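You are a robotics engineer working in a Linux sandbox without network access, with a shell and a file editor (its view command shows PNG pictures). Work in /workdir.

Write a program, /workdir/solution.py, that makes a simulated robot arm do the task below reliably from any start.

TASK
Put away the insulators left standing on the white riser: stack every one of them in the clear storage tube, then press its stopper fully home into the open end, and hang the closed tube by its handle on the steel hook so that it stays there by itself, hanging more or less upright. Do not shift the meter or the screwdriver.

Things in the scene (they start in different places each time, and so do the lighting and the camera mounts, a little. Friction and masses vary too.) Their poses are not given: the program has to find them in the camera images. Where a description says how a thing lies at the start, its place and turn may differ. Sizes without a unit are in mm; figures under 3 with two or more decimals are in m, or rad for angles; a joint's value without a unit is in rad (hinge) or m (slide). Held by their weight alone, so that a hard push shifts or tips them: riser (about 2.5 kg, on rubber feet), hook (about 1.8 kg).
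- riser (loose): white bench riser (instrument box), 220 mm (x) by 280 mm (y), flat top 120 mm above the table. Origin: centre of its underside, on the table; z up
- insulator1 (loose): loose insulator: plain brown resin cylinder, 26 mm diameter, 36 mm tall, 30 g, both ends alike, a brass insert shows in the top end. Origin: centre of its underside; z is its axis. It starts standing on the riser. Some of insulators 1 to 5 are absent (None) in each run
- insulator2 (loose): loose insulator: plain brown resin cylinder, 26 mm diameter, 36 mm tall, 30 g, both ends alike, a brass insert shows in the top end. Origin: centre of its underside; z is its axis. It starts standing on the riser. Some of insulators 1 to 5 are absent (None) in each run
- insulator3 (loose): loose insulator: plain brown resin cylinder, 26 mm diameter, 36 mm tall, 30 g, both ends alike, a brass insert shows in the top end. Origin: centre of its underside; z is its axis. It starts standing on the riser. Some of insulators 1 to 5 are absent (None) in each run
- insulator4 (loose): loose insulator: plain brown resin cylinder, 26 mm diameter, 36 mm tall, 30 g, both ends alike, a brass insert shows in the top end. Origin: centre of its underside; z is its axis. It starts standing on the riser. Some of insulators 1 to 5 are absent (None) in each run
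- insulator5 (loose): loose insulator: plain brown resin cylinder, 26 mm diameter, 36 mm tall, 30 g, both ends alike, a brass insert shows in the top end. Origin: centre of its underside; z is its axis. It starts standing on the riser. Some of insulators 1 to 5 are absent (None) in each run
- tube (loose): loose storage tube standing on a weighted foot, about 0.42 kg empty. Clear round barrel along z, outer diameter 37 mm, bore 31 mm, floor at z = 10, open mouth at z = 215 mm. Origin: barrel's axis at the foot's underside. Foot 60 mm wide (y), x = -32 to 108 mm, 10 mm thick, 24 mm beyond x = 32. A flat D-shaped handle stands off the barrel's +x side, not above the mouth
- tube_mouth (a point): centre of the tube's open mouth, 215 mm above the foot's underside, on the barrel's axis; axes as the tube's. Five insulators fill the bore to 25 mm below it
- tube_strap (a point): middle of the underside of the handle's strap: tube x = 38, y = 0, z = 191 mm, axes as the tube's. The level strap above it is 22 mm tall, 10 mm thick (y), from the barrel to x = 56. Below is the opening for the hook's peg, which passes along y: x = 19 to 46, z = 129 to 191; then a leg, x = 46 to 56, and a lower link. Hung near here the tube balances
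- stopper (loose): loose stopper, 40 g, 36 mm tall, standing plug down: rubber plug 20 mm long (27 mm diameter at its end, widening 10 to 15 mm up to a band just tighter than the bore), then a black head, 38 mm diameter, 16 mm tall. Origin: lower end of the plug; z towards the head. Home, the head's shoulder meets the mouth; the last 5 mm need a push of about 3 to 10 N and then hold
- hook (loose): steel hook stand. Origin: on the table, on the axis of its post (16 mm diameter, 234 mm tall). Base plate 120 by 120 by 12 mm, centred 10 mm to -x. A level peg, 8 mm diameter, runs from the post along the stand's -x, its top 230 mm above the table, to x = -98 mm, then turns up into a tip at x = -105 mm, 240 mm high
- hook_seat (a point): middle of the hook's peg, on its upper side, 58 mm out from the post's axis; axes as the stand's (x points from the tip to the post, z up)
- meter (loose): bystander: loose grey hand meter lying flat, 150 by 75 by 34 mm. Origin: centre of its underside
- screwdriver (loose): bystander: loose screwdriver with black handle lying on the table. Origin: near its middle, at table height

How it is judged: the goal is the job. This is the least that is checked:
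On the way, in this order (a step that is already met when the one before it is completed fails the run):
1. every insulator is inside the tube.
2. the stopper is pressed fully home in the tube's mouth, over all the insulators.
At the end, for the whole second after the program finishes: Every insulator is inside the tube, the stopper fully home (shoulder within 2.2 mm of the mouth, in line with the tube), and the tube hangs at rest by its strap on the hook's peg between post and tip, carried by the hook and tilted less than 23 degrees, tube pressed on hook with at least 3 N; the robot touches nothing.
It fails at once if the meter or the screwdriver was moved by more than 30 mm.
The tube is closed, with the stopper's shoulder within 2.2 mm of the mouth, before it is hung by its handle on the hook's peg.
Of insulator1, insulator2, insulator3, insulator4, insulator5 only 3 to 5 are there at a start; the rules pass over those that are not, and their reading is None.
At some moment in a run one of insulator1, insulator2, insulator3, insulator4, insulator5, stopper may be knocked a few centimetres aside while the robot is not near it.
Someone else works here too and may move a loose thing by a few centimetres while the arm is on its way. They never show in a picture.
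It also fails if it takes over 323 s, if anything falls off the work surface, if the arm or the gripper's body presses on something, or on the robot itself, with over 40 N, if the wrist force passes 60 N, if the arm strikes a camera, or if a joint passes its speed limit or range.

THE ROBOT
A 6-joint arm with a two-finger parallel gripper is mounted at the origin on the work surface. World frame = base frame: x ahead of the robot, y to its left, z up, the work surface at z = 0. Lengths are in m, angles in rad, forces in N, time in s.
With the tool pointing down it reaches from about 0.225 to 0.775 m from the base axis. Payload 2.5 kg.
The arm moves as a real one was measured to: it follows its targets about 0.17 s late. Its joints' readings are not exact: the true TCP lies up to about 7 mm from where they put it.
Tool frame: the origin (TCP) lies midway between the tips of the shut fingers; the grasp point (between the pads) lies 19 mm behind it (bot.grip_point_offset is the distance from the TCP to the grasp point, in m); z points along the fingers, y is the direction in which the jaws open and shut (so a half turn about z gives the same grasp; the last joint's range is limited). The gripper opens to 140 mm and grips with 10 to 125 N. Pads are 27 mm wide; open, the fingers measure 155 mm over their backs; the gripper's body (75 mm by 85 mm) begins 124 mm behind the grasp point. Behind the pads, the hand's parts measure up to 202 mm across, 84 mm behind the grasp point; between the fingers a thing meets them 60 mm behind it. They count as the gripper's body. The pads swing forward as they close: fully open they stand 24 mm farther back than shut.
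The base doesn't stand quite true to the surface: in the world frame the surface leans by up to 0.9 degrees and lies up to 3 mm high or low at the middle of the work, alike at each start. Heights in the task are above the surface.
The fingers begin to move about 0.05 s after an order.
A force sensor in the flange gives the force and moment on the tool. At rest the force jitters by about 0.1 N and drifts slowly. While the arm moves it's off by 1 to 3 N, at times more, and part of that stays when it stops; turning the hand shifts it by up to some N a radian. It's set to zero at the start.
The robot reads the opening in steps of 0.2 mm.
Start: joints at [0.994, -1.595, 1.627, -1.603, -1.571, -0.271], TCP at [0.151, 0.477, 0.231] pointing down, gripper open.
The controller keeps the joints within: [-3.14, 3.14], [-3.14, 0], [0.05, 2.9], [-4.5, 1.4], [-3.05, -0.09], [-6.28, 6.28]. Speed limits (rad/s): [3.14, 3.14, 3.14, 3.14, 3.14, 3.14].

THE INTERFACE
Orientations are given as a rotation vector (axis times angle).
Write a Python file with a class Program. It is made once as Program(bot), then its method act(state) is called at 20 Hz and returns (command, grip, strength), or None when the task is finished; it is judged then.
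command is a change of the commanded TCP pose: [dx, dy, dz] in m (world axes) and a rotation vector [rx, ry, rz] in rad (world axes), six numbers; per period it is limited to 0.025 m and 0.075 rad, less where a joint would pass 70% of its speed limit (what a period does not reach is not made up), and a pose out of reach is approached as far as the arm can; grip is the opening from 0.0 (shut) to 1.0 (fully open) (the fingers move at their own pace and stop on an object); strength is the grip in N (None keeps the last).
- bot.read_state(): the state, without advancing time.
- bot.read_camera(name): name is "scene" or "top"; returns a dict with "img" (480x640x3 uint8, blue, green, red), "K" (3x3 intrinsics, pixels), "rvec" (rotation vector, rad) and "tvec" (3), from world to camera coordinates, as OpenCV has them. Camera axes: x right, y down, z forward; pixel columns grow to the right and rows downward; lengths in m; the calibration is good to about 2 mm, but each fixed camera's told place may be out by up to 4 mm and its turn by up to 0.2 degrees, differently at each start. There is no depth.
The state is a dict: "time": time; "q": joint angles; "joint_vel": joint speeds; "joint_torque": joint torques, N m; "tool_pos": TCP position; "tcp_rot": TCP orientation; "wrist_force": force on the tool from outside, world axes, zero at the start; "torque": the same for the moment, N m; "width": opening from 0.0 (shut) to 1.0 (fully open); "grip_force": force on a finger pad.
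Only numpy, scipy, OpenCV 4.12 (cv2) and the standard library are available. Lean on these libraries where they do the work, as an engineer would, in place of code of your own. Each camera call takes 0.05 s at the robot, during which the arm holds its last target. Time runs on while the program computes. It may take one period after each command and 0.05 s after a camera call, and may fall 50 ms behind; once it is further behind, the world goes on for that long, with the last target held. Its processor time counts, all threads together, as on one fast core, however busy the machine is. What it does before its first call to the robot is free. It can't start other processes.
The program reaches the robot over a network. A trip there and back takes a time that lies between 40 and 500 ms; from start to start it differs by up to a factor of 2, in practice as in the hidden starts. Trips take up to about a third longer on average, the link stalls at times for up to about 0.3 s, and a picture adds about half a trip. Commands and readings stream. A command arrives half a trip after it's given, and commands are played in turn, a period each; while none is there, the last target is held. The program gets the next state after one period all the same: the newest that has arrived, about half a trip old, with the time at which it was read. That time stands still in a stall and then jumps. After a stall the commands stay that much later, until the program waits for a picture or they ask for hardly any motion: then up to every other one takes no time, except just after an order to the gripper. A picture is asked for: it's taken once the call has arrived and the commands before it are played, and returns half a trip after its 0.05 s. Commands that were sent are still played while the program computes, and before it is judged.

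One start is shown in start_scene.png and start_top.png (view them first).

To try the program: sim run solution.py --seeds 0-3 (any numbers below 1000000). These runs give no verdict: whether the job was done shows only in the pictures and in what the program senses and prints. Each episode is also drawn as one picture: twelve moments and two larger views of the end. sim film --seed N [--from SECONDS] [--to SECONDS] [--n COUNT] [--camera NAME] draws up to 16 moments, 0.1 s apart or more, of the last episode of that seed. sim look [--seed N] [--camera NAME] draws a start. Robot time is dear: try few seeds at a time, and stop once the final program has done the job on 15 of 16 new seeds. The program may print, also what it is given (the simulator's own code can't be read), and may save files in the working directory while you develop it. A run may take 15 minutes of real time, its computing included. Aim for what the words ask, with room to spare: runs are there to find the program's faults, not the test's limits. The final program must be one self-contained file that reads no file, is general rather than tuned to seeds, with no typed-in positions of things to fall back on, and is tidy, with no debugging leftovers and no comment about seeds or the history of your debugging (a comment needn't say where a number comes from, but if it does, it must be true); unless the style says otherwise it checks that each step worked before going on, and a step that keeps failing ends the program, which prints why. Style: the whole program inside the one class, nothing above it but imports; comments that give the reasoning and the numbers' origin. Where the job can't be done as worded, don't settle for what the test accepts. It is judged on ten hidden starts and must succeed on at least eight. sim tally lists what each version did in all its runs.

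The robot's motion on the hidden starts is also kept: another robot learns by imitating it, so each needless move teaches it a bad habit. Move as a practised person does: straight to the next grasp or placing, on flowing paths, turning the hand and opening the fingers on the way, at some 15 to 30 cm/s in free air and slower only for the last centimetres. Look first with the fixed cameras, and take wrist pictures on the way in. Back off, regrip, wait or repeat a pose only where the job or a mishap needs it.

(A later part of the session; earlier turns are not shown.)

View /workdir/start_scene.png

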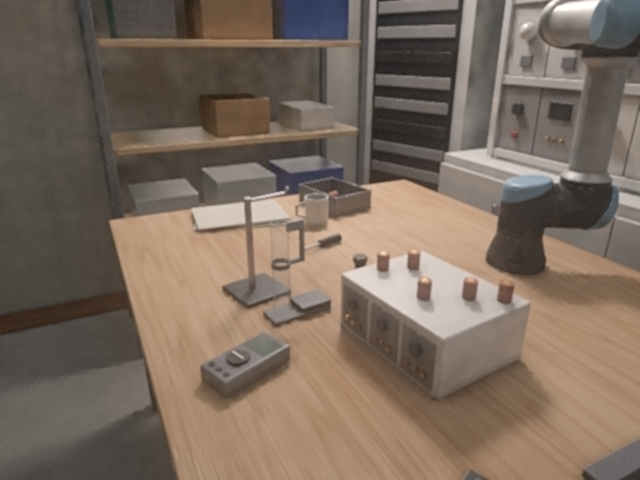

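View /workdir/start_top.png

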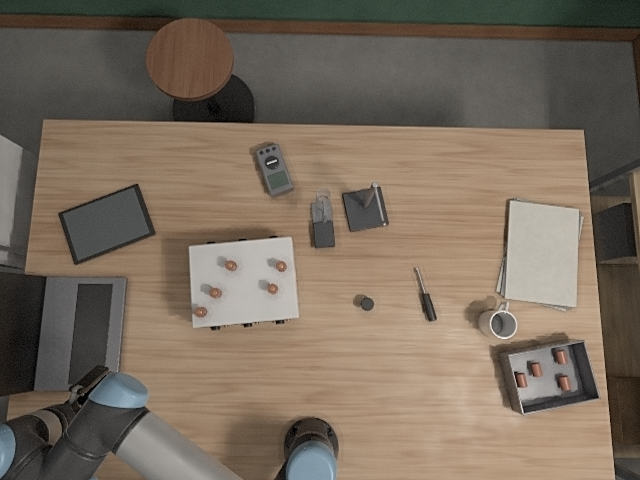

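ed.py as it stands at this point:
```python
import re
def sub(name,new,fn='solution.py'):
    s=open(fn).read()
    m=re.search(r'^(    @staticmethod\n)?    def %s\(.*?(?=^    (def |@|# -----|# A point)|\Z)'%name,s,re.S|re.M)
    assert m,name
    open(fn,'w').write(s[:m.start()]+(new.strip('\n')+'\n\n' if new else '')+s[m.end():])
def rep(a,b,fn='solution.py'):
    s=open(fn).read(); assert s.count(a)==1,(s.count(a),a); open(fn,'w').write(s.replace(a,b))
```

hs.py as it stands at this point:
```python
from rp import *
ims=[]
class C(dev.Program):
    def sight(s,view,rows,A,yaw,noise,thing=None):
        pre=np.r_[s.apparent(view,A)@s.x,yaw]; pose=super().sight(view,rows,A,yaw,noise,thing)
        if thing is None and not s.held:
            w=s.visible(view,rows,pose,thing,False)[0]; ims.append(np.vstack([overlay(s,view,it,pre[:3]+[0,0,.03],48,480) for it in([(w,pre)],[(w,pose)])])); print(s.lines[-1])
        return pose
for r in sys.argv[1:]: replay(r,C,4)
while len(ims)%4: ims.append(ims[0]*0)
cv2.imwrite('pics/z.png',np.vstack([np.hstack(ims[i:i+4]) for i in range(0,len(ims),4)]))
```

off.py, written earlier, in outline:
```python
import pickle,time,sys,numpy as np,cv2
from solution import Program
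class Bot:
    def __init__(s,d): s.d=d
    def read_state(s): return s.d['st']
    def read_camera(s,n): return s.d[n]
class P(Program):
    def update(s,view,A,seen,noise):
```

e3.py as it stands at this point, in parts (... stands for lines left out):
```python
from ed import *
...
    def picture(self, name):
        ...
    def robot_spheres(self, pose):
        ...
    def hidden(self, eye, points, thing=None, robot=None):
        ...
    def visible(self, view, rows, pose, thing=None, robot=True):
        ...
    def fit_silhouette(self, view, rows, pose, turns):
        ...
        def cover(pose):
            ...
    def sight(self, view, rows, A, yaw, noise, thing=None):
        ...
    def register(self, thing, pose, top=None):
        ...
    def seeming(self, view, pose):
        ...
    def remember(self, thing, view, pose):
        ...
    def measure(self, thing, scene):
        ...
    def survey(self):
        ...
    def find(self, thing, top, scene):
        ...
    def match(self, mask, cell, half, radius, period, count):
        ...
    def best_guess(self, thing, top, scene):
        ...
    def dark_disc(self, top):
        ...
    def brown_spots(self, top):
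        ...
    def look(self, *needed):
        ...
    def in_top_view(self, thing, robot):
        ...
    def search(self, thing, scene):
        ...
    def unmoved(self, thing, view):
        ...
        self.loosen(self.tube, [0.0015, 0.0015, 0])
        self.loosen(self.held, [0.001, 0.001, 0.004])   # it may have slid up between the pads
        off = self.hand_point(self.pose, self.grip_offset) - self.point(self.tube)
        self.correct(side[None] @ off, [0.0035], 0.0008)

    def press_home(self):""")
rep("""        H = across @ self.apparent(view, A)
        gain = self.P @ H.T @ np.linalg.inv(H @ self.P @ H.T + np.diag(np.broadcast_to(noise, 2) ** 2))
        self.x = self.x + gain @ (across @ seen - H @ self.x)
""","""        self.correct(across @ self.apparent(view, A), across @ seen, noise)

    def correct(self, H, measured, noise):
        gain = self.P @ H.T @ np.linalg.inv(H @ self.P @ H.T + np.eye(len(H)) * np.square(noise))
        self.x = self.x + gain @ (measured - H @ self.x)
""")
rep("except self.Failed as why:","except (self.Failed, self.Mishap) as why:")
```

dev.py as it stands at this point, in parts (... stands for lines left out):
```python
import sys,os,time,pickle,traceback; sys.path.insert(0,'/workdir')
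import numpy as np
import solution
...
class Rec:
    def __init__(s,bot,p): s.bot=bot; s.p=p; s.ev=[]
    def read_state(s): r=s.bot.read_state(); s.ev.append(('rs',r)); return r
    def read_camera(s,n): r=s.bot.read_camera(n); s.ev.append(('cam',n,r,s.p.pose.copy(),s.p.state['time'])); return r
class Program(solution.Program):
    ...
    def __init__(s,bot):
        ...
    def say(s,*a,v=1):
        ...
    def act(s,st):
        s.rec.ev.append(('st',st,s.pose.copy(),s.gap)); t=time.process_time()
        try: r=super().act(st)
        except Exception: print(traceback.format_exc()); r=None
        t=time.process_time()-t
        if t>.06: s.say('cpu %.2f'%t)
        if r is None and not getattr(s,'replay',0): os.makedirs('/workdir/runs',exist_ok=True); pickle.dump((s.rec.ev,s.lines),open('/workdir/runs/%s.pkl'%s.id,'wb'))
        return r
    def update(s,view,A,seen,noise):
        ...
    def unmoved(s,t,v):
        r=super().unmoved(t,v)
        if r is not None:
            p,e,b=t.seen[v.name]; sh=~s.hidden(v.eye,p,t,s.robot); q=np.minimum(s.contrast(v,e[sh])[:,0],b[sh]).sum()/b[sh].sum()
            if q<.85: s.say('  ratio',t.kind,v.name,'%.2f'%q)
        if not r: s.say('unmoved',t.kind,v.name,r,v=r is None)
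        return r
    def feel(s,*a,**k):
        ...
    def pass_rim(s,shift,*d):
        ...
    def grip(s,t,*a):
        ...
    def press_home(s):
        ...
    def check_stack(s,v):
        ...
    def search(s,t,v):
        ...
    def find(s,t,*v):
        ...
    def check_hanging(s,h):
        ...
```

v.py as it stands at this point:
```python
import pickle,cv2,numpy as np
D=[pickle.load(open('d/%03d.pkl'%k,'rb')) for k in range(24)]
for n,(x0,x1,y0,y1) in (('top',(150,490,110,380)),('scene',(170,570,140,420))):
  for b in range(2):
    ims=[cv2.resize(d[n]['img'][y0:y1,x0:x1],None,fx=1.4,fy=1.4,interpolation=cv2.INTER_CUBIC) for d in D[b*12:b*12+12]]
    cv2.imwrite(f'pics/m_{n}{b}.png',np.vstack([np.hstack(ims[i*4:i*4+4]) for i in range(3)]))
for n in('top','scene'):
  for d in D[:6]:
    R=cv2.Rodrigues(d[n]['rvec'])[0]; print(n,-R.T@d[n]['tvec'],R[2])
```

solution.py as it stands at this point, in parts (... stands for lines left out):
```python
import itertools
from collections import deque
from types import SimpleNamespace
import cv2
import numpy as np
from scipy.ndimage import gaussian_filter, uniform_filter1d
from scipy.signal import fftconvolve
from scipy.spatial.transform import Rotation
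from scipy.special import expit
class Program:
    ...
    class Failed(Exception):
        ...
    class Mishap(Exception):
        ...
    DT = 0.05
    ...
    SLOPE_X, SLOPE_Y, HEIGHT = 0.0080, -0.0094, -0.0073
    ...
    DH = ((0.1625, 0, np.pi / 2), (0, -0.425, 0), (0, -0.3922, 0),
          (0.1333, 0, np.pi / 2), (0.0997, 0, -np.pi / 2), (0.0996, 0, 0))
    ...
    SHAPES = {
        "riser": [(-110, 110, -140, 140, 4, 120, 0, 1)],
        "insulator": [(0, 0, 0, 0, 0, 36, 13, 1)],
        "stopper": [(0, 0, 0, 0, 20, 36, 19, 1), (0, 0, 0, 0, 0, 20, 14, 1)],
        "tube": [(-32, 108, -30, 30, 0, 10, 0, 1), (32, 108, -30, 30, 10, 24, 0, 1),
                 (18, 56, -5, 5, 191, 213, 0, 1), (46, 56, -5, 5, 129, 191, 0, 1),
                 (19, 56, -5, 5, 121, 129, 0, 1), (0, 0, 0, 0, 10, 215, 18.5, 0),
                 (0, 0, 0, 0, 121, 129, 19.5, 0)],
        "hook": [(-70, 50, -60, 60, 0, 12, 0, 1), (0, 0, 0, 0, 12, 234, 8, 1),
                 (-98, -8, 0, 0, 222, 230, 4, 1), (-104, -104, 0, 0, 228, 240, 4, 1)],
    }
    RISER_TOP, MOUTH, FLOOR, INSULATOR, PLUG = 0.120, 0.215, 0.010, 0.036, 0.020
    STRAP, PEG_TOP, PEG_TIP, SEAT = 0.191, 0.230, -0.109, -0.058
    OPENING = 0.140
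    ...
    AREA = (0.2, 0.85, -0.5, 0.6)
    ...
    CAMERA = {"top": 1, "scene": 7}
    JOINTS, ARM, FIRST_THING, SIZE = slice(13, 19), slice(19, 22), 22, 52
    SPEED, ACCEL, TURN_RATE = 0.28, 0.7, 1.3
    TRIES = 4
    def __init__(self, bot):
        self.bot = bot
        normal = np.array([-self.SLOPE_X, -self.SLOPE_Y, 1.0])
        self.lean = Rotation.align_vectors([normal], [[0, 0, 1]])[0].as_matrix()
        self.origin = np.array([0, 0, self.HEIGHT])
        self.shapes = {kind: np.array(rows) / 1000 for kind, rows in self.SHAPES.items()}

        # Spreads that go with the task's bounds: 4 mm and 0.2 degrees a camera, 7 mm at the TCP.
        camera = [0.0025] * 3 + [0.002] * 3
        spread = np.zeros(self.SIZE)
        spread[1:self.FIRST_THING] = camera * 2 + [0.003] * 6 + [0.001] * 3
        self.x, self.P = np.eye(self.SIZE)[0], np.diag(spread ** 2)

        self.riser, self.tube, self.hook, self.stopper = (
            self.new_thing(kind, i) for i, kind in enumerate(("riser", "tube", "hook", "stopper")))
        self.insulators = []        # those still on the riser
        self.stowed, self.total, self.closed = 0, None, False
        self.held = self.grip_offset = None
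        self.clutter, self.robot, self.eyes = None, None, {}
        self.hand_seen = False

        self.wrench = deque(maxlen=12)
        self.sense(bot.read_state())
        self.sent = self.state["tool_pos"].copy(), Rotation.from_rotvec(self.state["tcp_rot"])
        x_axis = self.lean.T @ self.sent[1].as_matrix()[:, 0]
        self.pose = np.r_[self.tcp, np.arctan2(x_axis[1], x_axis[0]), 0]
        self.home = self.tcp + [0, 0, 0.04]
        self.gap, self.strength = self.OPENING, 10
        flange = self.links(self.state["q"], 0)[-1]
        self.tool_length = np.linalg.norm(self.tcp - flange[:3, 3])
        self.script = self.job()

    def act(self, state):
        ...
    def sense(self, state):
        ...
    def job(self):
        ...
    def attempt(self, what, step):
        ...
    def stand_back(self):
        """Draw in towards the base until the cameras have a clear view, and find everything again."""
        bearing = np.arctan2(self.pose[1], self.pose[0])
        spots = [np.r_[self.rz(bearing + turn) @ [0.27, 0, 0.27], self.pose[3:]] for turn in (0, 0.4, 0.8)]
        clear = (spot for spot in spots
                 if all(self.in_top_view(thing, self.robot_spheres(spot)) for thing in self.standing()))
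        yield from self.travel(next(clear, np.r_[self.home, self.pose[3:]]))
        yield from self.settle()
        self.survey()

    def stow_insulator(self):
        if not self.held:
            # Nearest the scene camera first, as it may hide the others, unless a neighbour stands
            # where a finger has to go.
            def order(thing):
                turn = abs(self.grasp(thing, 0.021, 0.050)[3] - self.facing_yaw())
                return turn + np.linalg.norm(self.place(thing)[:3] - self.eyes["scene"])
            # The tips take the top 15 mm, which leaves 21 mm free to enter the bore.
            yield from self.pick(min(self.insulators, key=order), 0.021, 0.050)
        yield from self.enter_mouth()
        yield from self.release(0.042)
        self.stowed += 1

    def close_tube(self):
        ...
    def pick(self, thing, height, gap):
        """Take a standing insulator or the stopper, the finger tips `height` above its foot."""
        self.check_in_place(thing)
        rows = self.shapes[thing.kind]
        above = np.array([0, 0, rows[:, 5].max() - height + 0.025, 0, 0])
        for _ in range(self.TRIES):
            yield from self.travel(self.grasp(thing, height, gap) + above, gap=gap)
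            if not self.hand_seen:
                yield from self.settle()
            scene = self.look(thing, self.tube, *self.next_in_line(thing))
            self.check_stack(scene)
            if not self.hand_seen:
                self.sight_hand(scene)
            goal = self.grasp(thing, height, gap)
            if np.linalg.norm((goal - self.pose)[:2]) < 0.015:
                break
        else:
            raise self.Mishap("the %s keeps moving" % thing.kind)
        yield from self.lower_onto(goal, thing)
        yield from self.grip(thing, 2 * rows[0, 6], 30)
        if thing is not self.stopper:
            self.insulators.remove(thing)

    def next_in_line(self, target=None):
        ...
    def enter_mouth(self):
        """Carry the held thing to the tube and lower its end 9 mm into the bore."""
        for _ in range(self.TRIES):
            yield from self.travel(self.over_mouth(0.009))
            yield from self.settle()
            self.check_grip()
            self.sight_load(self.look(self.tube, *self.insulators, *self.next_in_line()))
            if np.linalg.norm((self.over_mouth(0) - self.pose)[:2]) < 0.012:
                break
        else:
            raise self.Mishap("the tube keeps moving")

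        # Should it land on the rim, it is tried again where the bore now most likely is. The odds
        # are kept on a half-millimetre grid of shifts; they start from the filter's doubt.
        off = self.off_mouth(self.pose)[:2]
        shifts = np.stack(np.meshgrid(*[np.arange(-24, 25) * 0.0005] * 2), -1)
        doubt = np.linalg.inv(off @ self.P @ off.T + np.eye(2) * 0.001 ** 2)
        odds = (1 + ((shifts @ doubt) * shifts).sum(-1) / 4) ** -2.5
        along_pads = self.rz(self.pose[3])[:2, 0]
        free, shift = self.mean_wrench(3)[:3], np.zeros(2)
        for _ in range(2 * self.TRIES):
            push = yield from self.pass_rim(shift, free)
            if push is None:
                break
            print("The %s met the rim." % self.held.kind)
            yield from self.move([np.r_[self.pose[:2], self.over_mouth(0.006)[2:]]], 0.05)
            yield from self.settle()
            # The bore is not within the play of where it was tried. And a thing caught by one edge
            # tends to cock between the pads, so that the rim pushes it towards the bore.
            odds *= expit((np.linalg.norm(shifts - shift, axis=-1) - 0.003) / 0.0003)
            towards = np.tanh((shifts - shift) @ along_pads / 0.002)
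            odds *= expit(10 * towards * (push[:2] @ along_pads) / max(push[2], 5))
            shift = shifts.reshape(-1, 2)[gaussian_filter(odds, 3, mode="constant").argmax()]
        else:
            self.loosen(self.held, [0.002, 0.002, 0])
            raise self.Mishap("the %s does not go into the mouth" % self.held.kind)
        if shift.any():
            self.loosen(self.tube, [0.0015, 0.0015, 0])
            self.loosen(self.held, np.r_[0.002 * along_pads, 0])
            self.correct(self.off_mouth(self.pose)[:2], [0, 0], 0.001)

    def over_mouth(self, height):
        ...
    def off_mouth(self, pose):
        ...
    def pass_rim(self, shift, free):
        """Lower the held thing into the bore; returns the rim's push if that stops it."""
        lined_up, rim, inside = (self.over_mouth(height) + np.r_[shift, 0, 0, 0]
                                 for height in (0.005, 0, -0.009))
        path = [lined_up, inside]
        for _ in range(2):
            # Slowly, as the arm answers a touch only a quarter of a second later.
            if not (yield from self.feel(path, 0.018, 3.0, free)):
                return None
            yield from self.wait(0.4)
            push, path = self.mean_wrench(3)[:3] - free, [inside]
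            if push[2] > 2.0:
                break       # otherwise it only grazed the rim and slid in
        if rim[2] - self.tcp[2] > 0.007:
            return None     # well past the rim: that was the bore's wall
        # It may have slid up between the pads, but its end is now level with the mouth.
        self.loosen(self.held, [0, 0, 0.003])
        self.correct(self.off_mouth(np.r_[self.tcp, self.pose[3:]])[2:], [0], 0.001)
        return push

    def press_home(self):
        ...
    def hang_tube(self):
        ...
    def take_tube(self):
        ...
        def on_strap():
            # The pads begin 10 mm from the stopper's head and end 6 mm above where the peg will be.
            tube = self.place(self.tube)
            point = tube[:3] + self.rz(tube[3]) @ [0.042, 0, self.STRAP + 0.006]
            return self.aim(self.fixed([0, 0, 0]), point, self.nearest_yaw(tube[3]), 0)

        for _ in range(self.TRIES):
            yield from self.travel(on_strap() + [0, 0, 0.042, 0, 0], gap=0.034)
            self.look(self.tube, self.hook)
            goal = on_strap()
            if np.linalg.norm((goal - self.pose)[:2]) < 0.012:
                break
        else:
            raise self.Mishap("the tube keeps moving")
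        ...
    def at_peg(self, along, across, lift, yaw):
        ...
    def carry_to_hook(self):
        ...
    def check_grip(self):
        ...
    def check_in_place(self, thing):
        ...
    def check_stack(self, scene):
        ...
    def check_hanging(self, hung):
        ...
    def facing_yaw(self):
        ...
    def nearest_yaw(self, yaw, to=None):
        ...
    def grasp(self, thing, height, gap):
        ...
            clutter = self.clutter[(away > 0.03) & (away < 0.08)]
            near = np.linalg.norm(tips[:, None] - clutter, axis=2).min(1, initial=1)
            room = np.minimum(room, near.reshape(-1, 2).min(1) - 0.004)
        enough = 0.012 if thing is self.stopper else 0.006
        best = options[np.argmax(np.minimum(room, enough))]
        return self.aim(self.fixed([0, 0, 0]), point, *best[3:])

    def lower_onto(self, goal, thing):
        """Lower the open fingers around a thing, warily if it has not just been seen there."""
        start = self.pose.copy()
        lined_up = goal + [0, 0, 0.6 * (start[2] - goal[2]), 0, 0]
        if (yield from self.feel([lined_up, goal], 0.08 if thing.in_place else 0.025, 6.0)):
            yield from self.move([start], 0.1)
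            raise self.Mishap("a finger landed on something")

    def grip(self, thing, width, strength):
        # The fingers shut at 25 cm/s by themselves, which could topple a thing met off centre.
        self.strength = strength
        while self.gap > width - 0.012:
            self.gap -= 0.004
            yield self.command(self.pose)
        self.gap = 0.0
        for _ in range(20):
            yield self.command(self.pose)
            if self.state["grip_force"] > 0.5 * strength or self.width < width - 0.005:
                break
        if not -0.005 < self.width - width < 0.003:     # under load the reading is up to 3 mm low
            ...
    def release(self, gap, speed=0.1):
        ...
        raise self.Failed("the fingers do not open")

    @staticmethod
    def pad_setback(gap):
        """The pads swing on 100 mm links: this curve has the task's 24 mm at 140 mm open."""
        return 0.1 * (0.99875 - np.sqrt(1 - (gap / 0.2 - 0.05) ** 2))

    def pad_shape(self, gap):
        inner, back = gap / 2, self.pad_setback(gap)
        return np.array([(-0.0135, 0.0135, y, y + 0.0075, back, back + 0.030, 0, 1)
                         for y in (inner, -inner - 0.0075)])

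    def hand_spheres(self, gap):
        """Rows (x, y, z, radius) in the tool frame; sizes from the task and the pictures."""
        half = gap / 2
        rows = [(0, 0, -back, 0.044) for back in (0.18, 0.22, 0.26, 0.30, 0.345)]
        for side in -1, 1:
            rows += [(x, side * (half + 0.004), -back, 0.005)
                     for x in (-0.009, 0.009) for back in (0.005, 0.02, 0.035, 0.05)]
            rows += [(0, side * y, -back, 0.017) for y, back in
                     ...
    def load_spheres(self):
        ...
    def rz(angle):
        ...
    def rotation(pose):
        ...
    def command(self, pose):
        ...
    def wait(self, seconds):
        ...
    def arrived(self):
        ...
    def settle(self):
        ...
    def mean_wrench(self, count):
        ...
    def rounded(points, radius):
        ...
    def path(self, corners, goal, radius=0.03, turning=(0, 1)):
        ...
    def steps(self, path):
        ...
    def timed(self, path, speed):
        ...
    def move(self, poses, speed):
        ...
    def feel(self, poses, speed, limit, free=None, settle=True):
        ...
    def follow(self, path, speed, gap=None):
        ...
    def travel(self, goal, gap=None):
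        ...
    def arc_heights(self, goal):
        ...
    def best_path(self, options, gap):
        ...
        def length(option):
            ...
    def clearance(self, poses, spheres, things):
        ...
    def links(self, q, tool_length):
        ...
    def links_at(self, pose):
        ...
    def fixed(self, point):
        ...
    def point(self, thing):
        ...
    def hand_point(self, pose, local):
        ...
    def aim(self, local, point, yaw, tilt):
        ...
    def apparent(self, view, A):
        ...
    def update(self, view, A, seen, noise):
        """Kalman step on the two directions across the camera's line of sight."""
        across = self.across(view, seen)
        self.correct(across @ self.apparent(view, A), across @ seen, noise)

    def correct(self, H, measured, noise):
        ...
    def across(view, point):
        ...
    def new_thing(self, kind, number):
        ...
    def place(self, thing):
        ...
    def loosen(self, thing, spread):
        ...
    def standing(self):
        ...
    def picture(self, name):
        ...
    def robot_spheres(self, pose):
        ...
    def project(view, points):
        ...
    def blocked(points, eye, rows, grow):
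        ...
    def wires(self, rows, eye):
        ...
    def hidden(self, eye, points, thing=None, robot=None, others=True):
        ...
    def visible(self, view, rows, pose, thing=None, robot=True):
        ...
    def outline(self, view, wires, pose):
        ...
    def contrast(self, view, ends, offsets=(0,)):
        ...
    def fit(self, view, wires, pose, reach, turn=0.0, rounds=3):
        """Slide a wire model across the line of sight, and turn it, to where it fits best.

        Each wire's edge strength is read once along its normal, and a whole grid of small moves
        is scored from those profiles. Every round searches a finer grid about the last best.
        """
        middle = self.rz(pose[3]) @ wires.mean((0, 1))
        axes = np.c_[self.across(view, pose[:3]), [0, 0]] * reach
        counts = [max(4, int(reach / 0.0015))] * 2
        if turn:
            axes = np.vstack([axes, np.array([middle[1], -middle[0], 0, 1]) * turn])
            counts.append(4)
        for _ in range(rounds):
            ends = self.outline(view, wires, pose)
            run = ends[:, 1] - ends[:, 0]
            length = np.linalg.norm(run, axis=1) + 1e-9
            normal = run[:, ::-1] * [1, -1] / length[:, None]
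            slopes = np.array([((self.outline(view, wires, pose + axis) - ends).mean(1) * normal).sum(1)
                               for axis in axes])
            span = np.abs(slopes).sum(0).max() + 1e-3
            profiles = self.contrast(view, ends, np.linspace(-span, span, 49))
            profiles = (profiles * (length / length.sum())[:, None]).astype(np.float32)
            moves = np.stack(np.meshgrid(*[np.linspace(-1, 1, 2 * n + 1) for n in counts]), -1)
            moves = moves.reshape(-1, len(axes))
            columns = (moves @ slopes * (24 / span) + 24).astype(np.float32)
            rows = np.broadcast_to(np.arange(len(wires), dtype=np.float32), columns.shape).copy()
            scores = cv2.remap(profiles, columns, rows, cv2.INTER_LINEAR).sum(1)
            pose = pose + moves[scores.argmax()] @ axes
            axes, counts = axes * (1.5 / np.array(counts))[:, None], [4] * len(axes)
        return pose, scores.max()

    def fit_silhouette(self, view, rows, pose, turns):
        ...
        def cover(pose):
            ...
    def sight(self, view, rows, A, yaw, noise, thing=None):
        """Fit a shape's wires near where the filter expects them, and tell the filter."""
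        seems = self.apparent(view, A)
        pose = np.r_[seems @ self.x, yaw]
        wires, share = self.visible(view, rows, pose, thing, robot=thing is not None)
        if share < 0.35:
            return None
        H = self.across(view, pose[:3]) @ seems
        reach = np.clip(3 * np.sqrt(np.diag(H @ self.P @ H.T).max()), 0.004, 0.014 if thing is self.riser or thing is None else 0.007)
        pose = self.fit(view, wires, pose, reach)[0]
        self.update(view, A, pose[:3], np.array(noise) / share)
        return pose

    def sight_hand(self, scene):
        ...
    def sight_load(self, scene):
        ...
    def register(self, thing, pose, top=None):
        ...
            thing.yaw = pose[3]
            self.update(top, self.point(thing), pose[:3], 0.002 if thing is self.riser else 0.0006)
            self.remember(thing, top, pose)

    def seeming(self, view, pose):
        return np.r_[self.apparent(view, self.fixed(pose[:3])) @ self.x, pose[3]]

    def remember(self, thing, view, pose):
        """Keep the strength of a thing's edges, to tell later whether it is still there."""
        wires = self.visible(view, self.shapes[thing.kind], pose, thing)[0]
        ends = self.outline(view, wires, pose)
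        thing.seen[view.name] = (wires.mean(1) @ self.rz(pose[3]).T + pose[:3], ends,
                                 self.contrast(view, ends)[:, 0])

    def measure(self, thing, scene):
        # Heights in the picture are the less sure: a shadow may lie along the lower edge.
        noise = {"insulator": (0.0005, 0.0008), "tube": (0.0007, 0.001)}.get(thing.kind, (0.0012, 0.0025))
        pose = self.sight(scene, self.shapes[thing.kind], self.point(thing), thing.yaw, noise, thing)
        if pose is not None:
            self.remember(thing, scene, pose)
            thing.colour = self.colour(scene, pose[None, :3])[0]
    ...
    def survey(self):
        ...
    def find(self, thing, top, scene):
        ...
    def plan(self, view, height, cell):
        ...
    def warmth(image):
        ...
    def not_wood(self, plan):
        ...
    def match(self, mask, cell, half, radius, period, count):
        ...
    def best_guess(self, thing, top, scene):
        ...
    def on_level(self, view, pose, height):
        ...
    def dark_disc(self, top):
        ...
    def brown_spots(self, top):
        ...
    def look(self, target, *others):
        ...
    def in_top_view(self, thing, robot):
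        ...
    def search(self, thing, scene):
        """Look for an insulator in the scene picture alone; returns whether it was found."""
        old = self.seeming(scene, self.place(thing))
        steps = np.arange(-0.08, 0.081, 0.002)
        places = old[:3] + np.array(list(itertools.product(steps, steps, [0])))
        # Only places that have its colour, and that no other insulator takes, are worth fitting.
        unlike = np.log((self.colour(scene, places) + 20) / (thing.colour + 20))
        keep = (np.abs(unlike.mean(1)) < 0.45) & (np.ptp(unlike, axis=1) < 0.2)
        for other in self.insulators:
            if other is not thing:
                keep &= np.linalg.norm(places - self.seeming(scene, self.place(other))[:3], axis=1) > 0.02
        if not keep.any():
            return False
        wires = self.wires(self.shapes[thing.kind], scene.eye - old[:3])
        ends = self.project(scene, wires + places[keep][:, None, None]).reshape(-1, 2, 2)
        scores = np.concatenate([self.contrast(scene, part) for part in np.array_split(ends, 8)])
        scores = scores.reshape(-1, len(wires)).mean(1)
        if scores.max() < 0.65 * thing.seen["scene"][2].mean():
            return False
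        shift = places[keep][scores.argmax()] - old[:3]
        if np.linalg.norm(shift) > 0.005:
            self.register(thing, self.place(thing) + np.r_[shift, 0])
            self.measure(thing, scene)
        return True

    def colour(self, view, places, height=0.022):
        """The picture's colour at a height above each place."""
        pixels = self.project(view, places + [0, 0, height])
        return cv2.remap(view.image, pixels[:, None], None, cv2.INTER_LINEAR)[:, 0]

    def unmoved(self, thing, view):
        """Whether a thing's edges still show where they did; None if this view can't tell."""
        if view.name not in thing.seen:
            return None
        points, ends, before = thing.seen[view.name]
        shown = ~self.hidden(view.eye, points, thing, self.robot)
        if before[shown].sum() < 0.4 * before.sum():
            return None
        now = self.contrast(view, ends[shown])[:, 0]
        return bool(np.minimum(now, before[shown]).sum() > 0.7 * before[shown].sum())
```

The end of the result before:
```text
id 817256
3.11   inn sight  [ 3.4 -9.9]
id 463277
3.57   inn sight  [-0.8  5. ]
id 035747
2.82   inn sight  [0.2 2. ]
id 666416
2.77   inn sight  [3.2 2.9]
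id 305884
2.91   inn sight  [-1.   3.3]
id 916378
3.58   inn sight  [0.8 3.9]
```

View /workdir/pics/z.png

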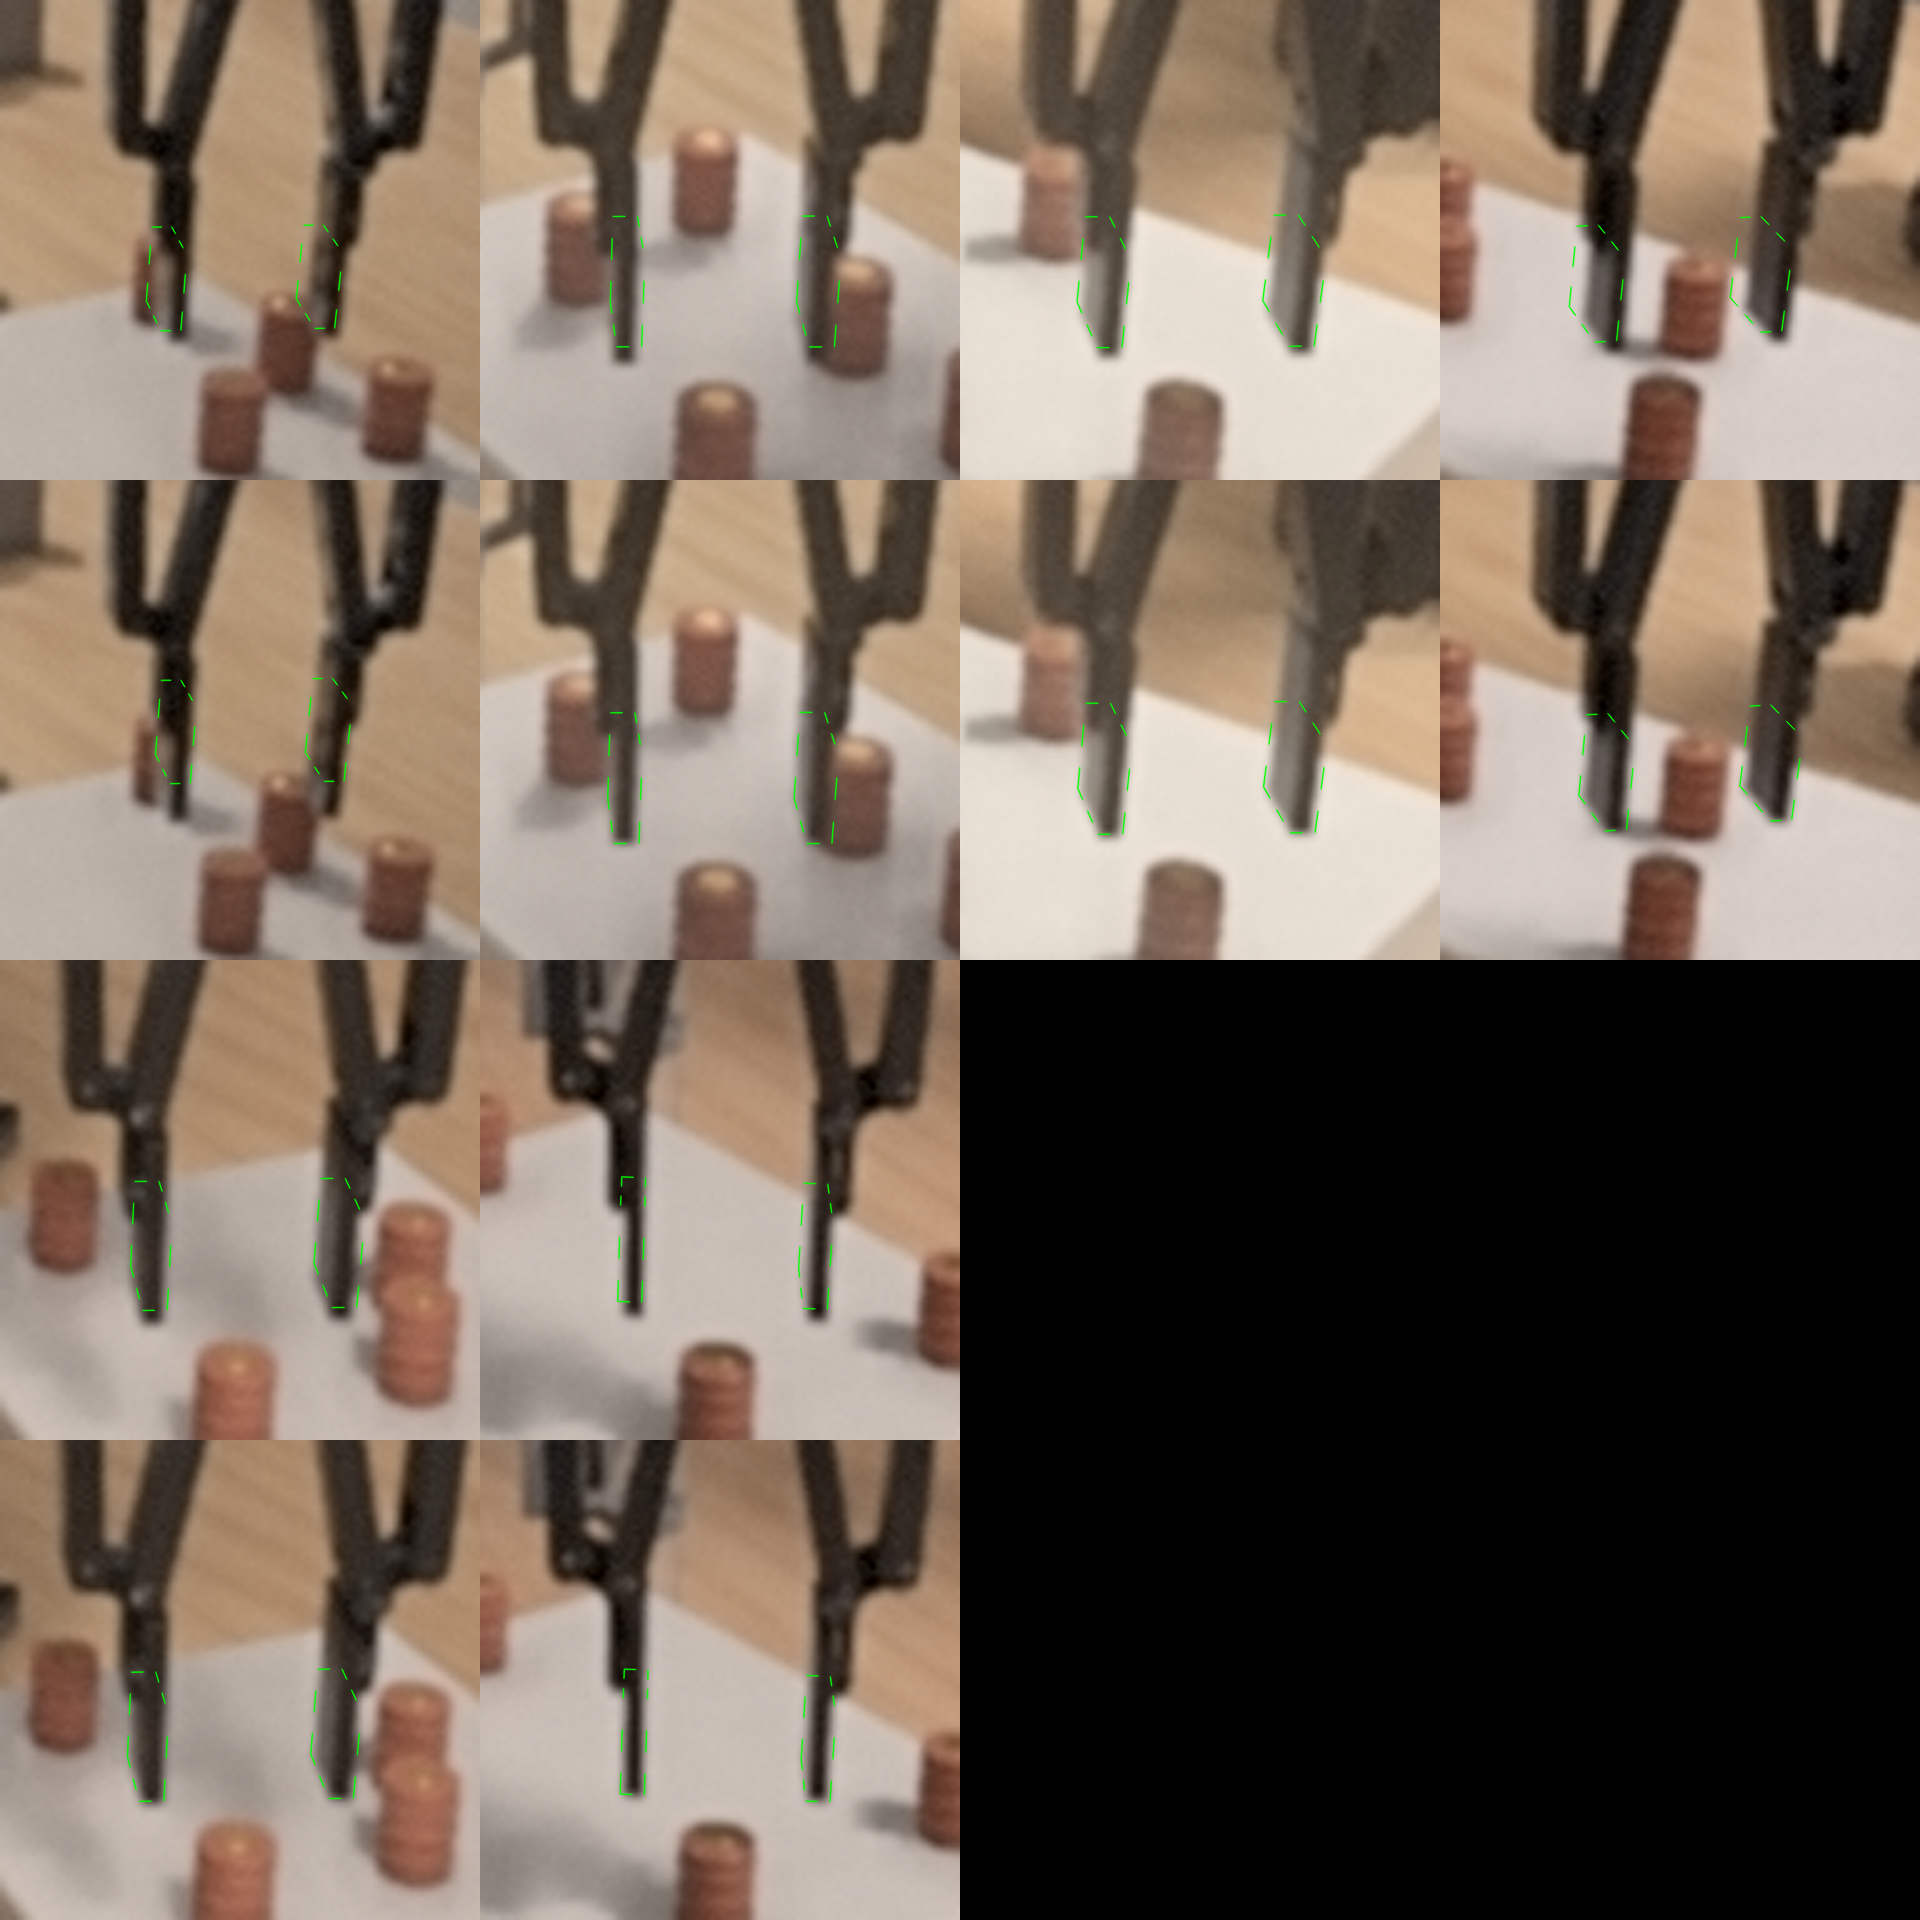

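```bash
cd /workdir; cat > e10.py <<'E'
from ed import *
sub('pad_shape','''
    def pad_shape(self, gap):
        """Each finger's tip, its thicker upper half and its knuckle, as read off the pictures."""
        inner, back = gap / 2, self.pad_setback(gap)
        parts = np.array([(0, 6.5, 0, 38), (0, 11.5, 38, 68), (4, 30, 68, 80)]) / 1000
        return np.array([(-0.0135, 0.0135, *sorted((side * (inner + y0), side * (inner + y1))),
                          back + z0, back + z1, 0, 1) for y0, y1, z0, z1 in parts for side in (-1, 1)])
''')
rep("""        self.correct(across @ self.apparent(view, A), across @ seen, noise)
""","""        H = across @ self.apparent(view, A)
        # A fit more than three spreads from what was expected has likely caught the wrong edge.
        surprise = np.abs(across @ seen - H @ self.x)
        odd = surprise > 3 * np.sqrt(np.diag(H @ self.P @ H.T) + np.square(noise))
        self.correct(H, across @ seen, noise + odd * surprise)
""")
rep("""        self.x, self.P = np.eye(self.SIZE)[0], np.diag(spread ** 2)
""","""        self.x, self.P = np.eye(self.SIZE)[0], np.diag(spread ** 2)
        self.x[self.ARM] = 0, 0, -0.0035    # the tips were seen this much below their reading
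""")
rep("[0.003] * 6","[0.002] * 6")
rep("0.014 if thing is self.riser or thing is None else 0.007","0.014 if thing is self.riser else 0.007")
sub('contrast','''
    def slopes(self, view, ends, offsets=(0,)):
        """The colour's slope across and along each wire, for each sideways offset in pixels."""
        run = ends[:, 1] - ends[:, 0]
        normal = run[:, ::-1] * [1, -1] / (np.linalg.norm(run, axis=1)[:, None] + 1e-9)
        spots = ends[:, 0] + run * np.array([1, 3, 5])[:, None, None] / 6
        spots = (spots[:, :, None] + normal[:, None] * np.array(offsets)[:, None]).astype(np.float32)
        gx, gy = (sum(cv2.remap(g, spot, None, cv2.INTER_CUBIC) for spot in spots) / 3
                  for g in view.gradient)
        u, v = normal.T[:, :, None, None].astype(np.float32)
        return gx * u + gy * v, gx * v - gy * u

    def contrast(self, view, ends, offsets=(0,)):
        """Edge strength; it saturates, so that many faint edges (the barrel's) outvote a bold one."""
        across, along = (np.linalg.norm(slope, axis=2) for slope in self.slopes(view, ends, offsets))
        return np.log1p(np.maximum(across - along, 0) / 8)
''')
rep("slopes = np.array([((self.outline","rates = np.array([((self.outline")
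rep("span = np.abs(slopes)","span = np.abs(rates)")
rep("moves @ slopes","moves @ rates")
sub('remember','''
    def remember(self, thing, view, pose):
        """Keep how a thing's edges look, to tell later whether it is still there."""
        wires = self.visible(view, self.shapes[thing.kind], pose, thing)[0]
        ends = self.outline(view, wires, pose)
        thing.seen[view.name] = SimpleNamespace(
            points=wires.mean(1) @ self.rz(pose[3]).T + pose[:3], ends=ends,
            slopes=self.slopes(view, ends)[0][:, 0], weights=self.contrast(view, ends)[:, 0])
''')
rep('thing.seen["scene"][2].mean()','thing.seen["scene"].weights.mean()')
sub('unmoved','''
    def unmoved(self, thing, view):
        """Whether a thing's edges still look as they did; None if this view can't tell."""
        memory = thing.seen.get(view.name)
        if memory is None:
            return None
        shown = ~self.hidden(view.eye, memory.points, thing, self.robot)
        weights = memory.weights * shown
        if weights.sum() < 0.3 * memory.weights.sum():
            return None
        then, now = memory.slopes, self.slopes(view, memory.ends)[0][:, 0]
        alike = ((then * now).sum(1) / (np.maximum((then ** 2).sum(1), (now ** 2).sum(1)) + 1)).clip(0)
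        # A move along the line of sight leaves the upright edges in place, so judge them apart.
        du, dv = np.abs(memory.ends[:, 1] - memory.ends[:, 0]).T
        groups = [weights * group for group in (du < 0.5 * dv, du >= 0.5 * dv)]
        self.likeness = min(alike @ group / group.sum() for group in groups if group.sum() > 0.2 * weights.sum())
        if self.likeness < 0.45:
            return False
        memory.slopes[shown] = now[shown]   # the tube's looks change as it fills
        return True
''')
rep("""        bearing = np.arctan2""","""        yield from self.move([self.pose + [0, 0, 0.025, 0, 0]], 0.15)
        bearing = np.arctan2""")
rep("""            yield from self.settle()
            # The bore is not""","""            yield from self.settle()
            self.look(self.tube)
            # The bore is not""")
rep("""        yield from self.release(0.042)
""","""        self.look(self.tube)    # had it been moved, the way down would have been just as free
        yield from self.release(0.042)
""")
rep("for height in (0.005, 0, -0.009))","for height in (0.004, 0, -0.008))")
rep("its end 9 mm into","its end 8 mm into")
rep("""        path = [lined_up, inside]
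""","""        yield from self.move([lined_up], 0.03)
""")
rep("self.feel(path, 0.018, 3.0, free)","self.feel([inside], 0.013, 3.0, free)")
rep("push, path = self.mean_wrench(3)[:3] - free, [inside]","push = self.mean_wrench(3)[:3] - free")
rep("self.tcp[2] > 0.007:","self.tcp[2] > 0.006:")
rep("self.over_mouth(0.009))","self.over_mouth(0.008))")
rep("2 * rows[0, 6], 30)","2 * rows[0, 6], 22)")
sub('lower_onto','''
    def lower_onto(self, goal, thing):
        """Lower the open fingers around a thing, warily if it has not just been seen there."""
        start = self.pose.copy()
        lined_up = goal + [0, 0, start[2] - goal[2] - 0.018, 0, 0]
        if thing.in_place:
            landed = yield from self.feel([lined_up, goal], 0.08, 6.0)
        else:
            yield from self.move([lined_up], 0.08)
            yield from self.settle()
            landed = yield from self.feel([goal], 0.013, 3.0)
        if landed:
            yield from self.move([start], 0.1)
            raise self.Mishap("a finger landed on something")
''')
rep("""            p,e,b=t.seen[v.name]; sh=~s.hidden(v.eye,p,t,s.robot); q=np.minimum(s.contrast(v,e[sh])[:,0],b[sh]).sum()/b[sh].sum()
            if q<.85:""","""            q=s.likeness
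            if q<.75:""","dev.py")
rep("s.ev.append(('cam',n,r,s.p.pose.copy(),s.p.state['time'])); return r","""s.k+=1; (s.ev if s.k<55 else []).append(('cam',n,r,s.p.pose.copy(),s.p.state['time'])); return r""","dev.py")
rep("s.ev=[]","s.ev=[]; s.k=0","dev.py")
rep("        if r is None and not","        if r is None and not getattr(s,'replay',0): s.rec.ev.append(('x',s.x,s.P))\n        if r is None and not","dev.py")
E
python3 e10.py; python3 hs.py 806392 235581 307064 326894 527933 255201 | grep inn
cat > lk.py <<'E'
from off import *
# likeness when a thing is displaced: sample its remembered wires at the displaced place
res={}
for k in range(24):
    p=P(Bot(pickle.load(open('d/%03d.pkl'%k,'rb')))); p.inn=[]; p.survey(); v=p.picture('scene')
    for t in p.tube,p.hook,p.stopper,p.insulators[0],p.riser:
        m=t.seen.get('scene')
        if m is None: continue
        e=m.ends.copy(); s0=m.slopes.copy()
        for d in(.004,.008,.016):
          for a in np.arange(12)*np.pi/6:
            m.ends=e+(p.project(v,m.points+[d*np.cos(a),d*np.sin(a),0])-p.project(v,m.points))[:,None]; m.slopes=s0.copy()
            if p.unmoved(t,v) is not None: res.setdefault((t.kind,d),[]).append(p.likeness)
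for k,a in res.items(): print(k,np.percentile(a,[50,90,99,100])*100)
E
python3 lk.py
```

View /workdir/pics/z.png

```text
('tube', 0.004) [58.8 79.3 83.6 87.2]
('tube', 0.008) [23.9 55.5 69.6 74. ]
('tube', 0.016) [ 6.5 23.7 43.3 53.3]
('hook', 0.004) [63.3 81.2 85.5 88.5]
('hook', 0.008) [19.  62.5 70.4 77.3]
('hook', 0.016) [ 2.8 31.3 38.6 46.5]
('stopper', 0.004) [70.9 83.4 89.2 91.7]
('stopper', 0.008) [33.6 66.6 78.4 79.8]
('stopper', 0.016) [ 6.1 42.2 59.1 82. ]
('insulator', 0.004) [49.7 74.4 82.  84.1]
('insulator', 0.008) [10.9 44.  56.6 59.2]
('insulator', 0.016) [ 4.5 17.9 29.7 51.8]
('riser', 0.004) [55.7 71.6 78.3 83.5]
('riser', 0.008) [27.9 49.2 65.2 74.3]
('riser', 0.016) [ 7.6 30.1 48.2 48.9]
Traceback (most recent call last):
  File "/workdir/hs.py", line 11, in <module>
    cv2.imwrite('pics/z.png',np.vstack([np.hstack(ims[i:i+4]) for i in range(0,len(ims),4)]))
                             ~~~~~~~~~^^^^^^^^^^^^^^^^^^^^^^^^^^^^^^^^^^^^^^^^^^^^^^^^^^^^^^
ValueError: need at least one array to concatenate
```

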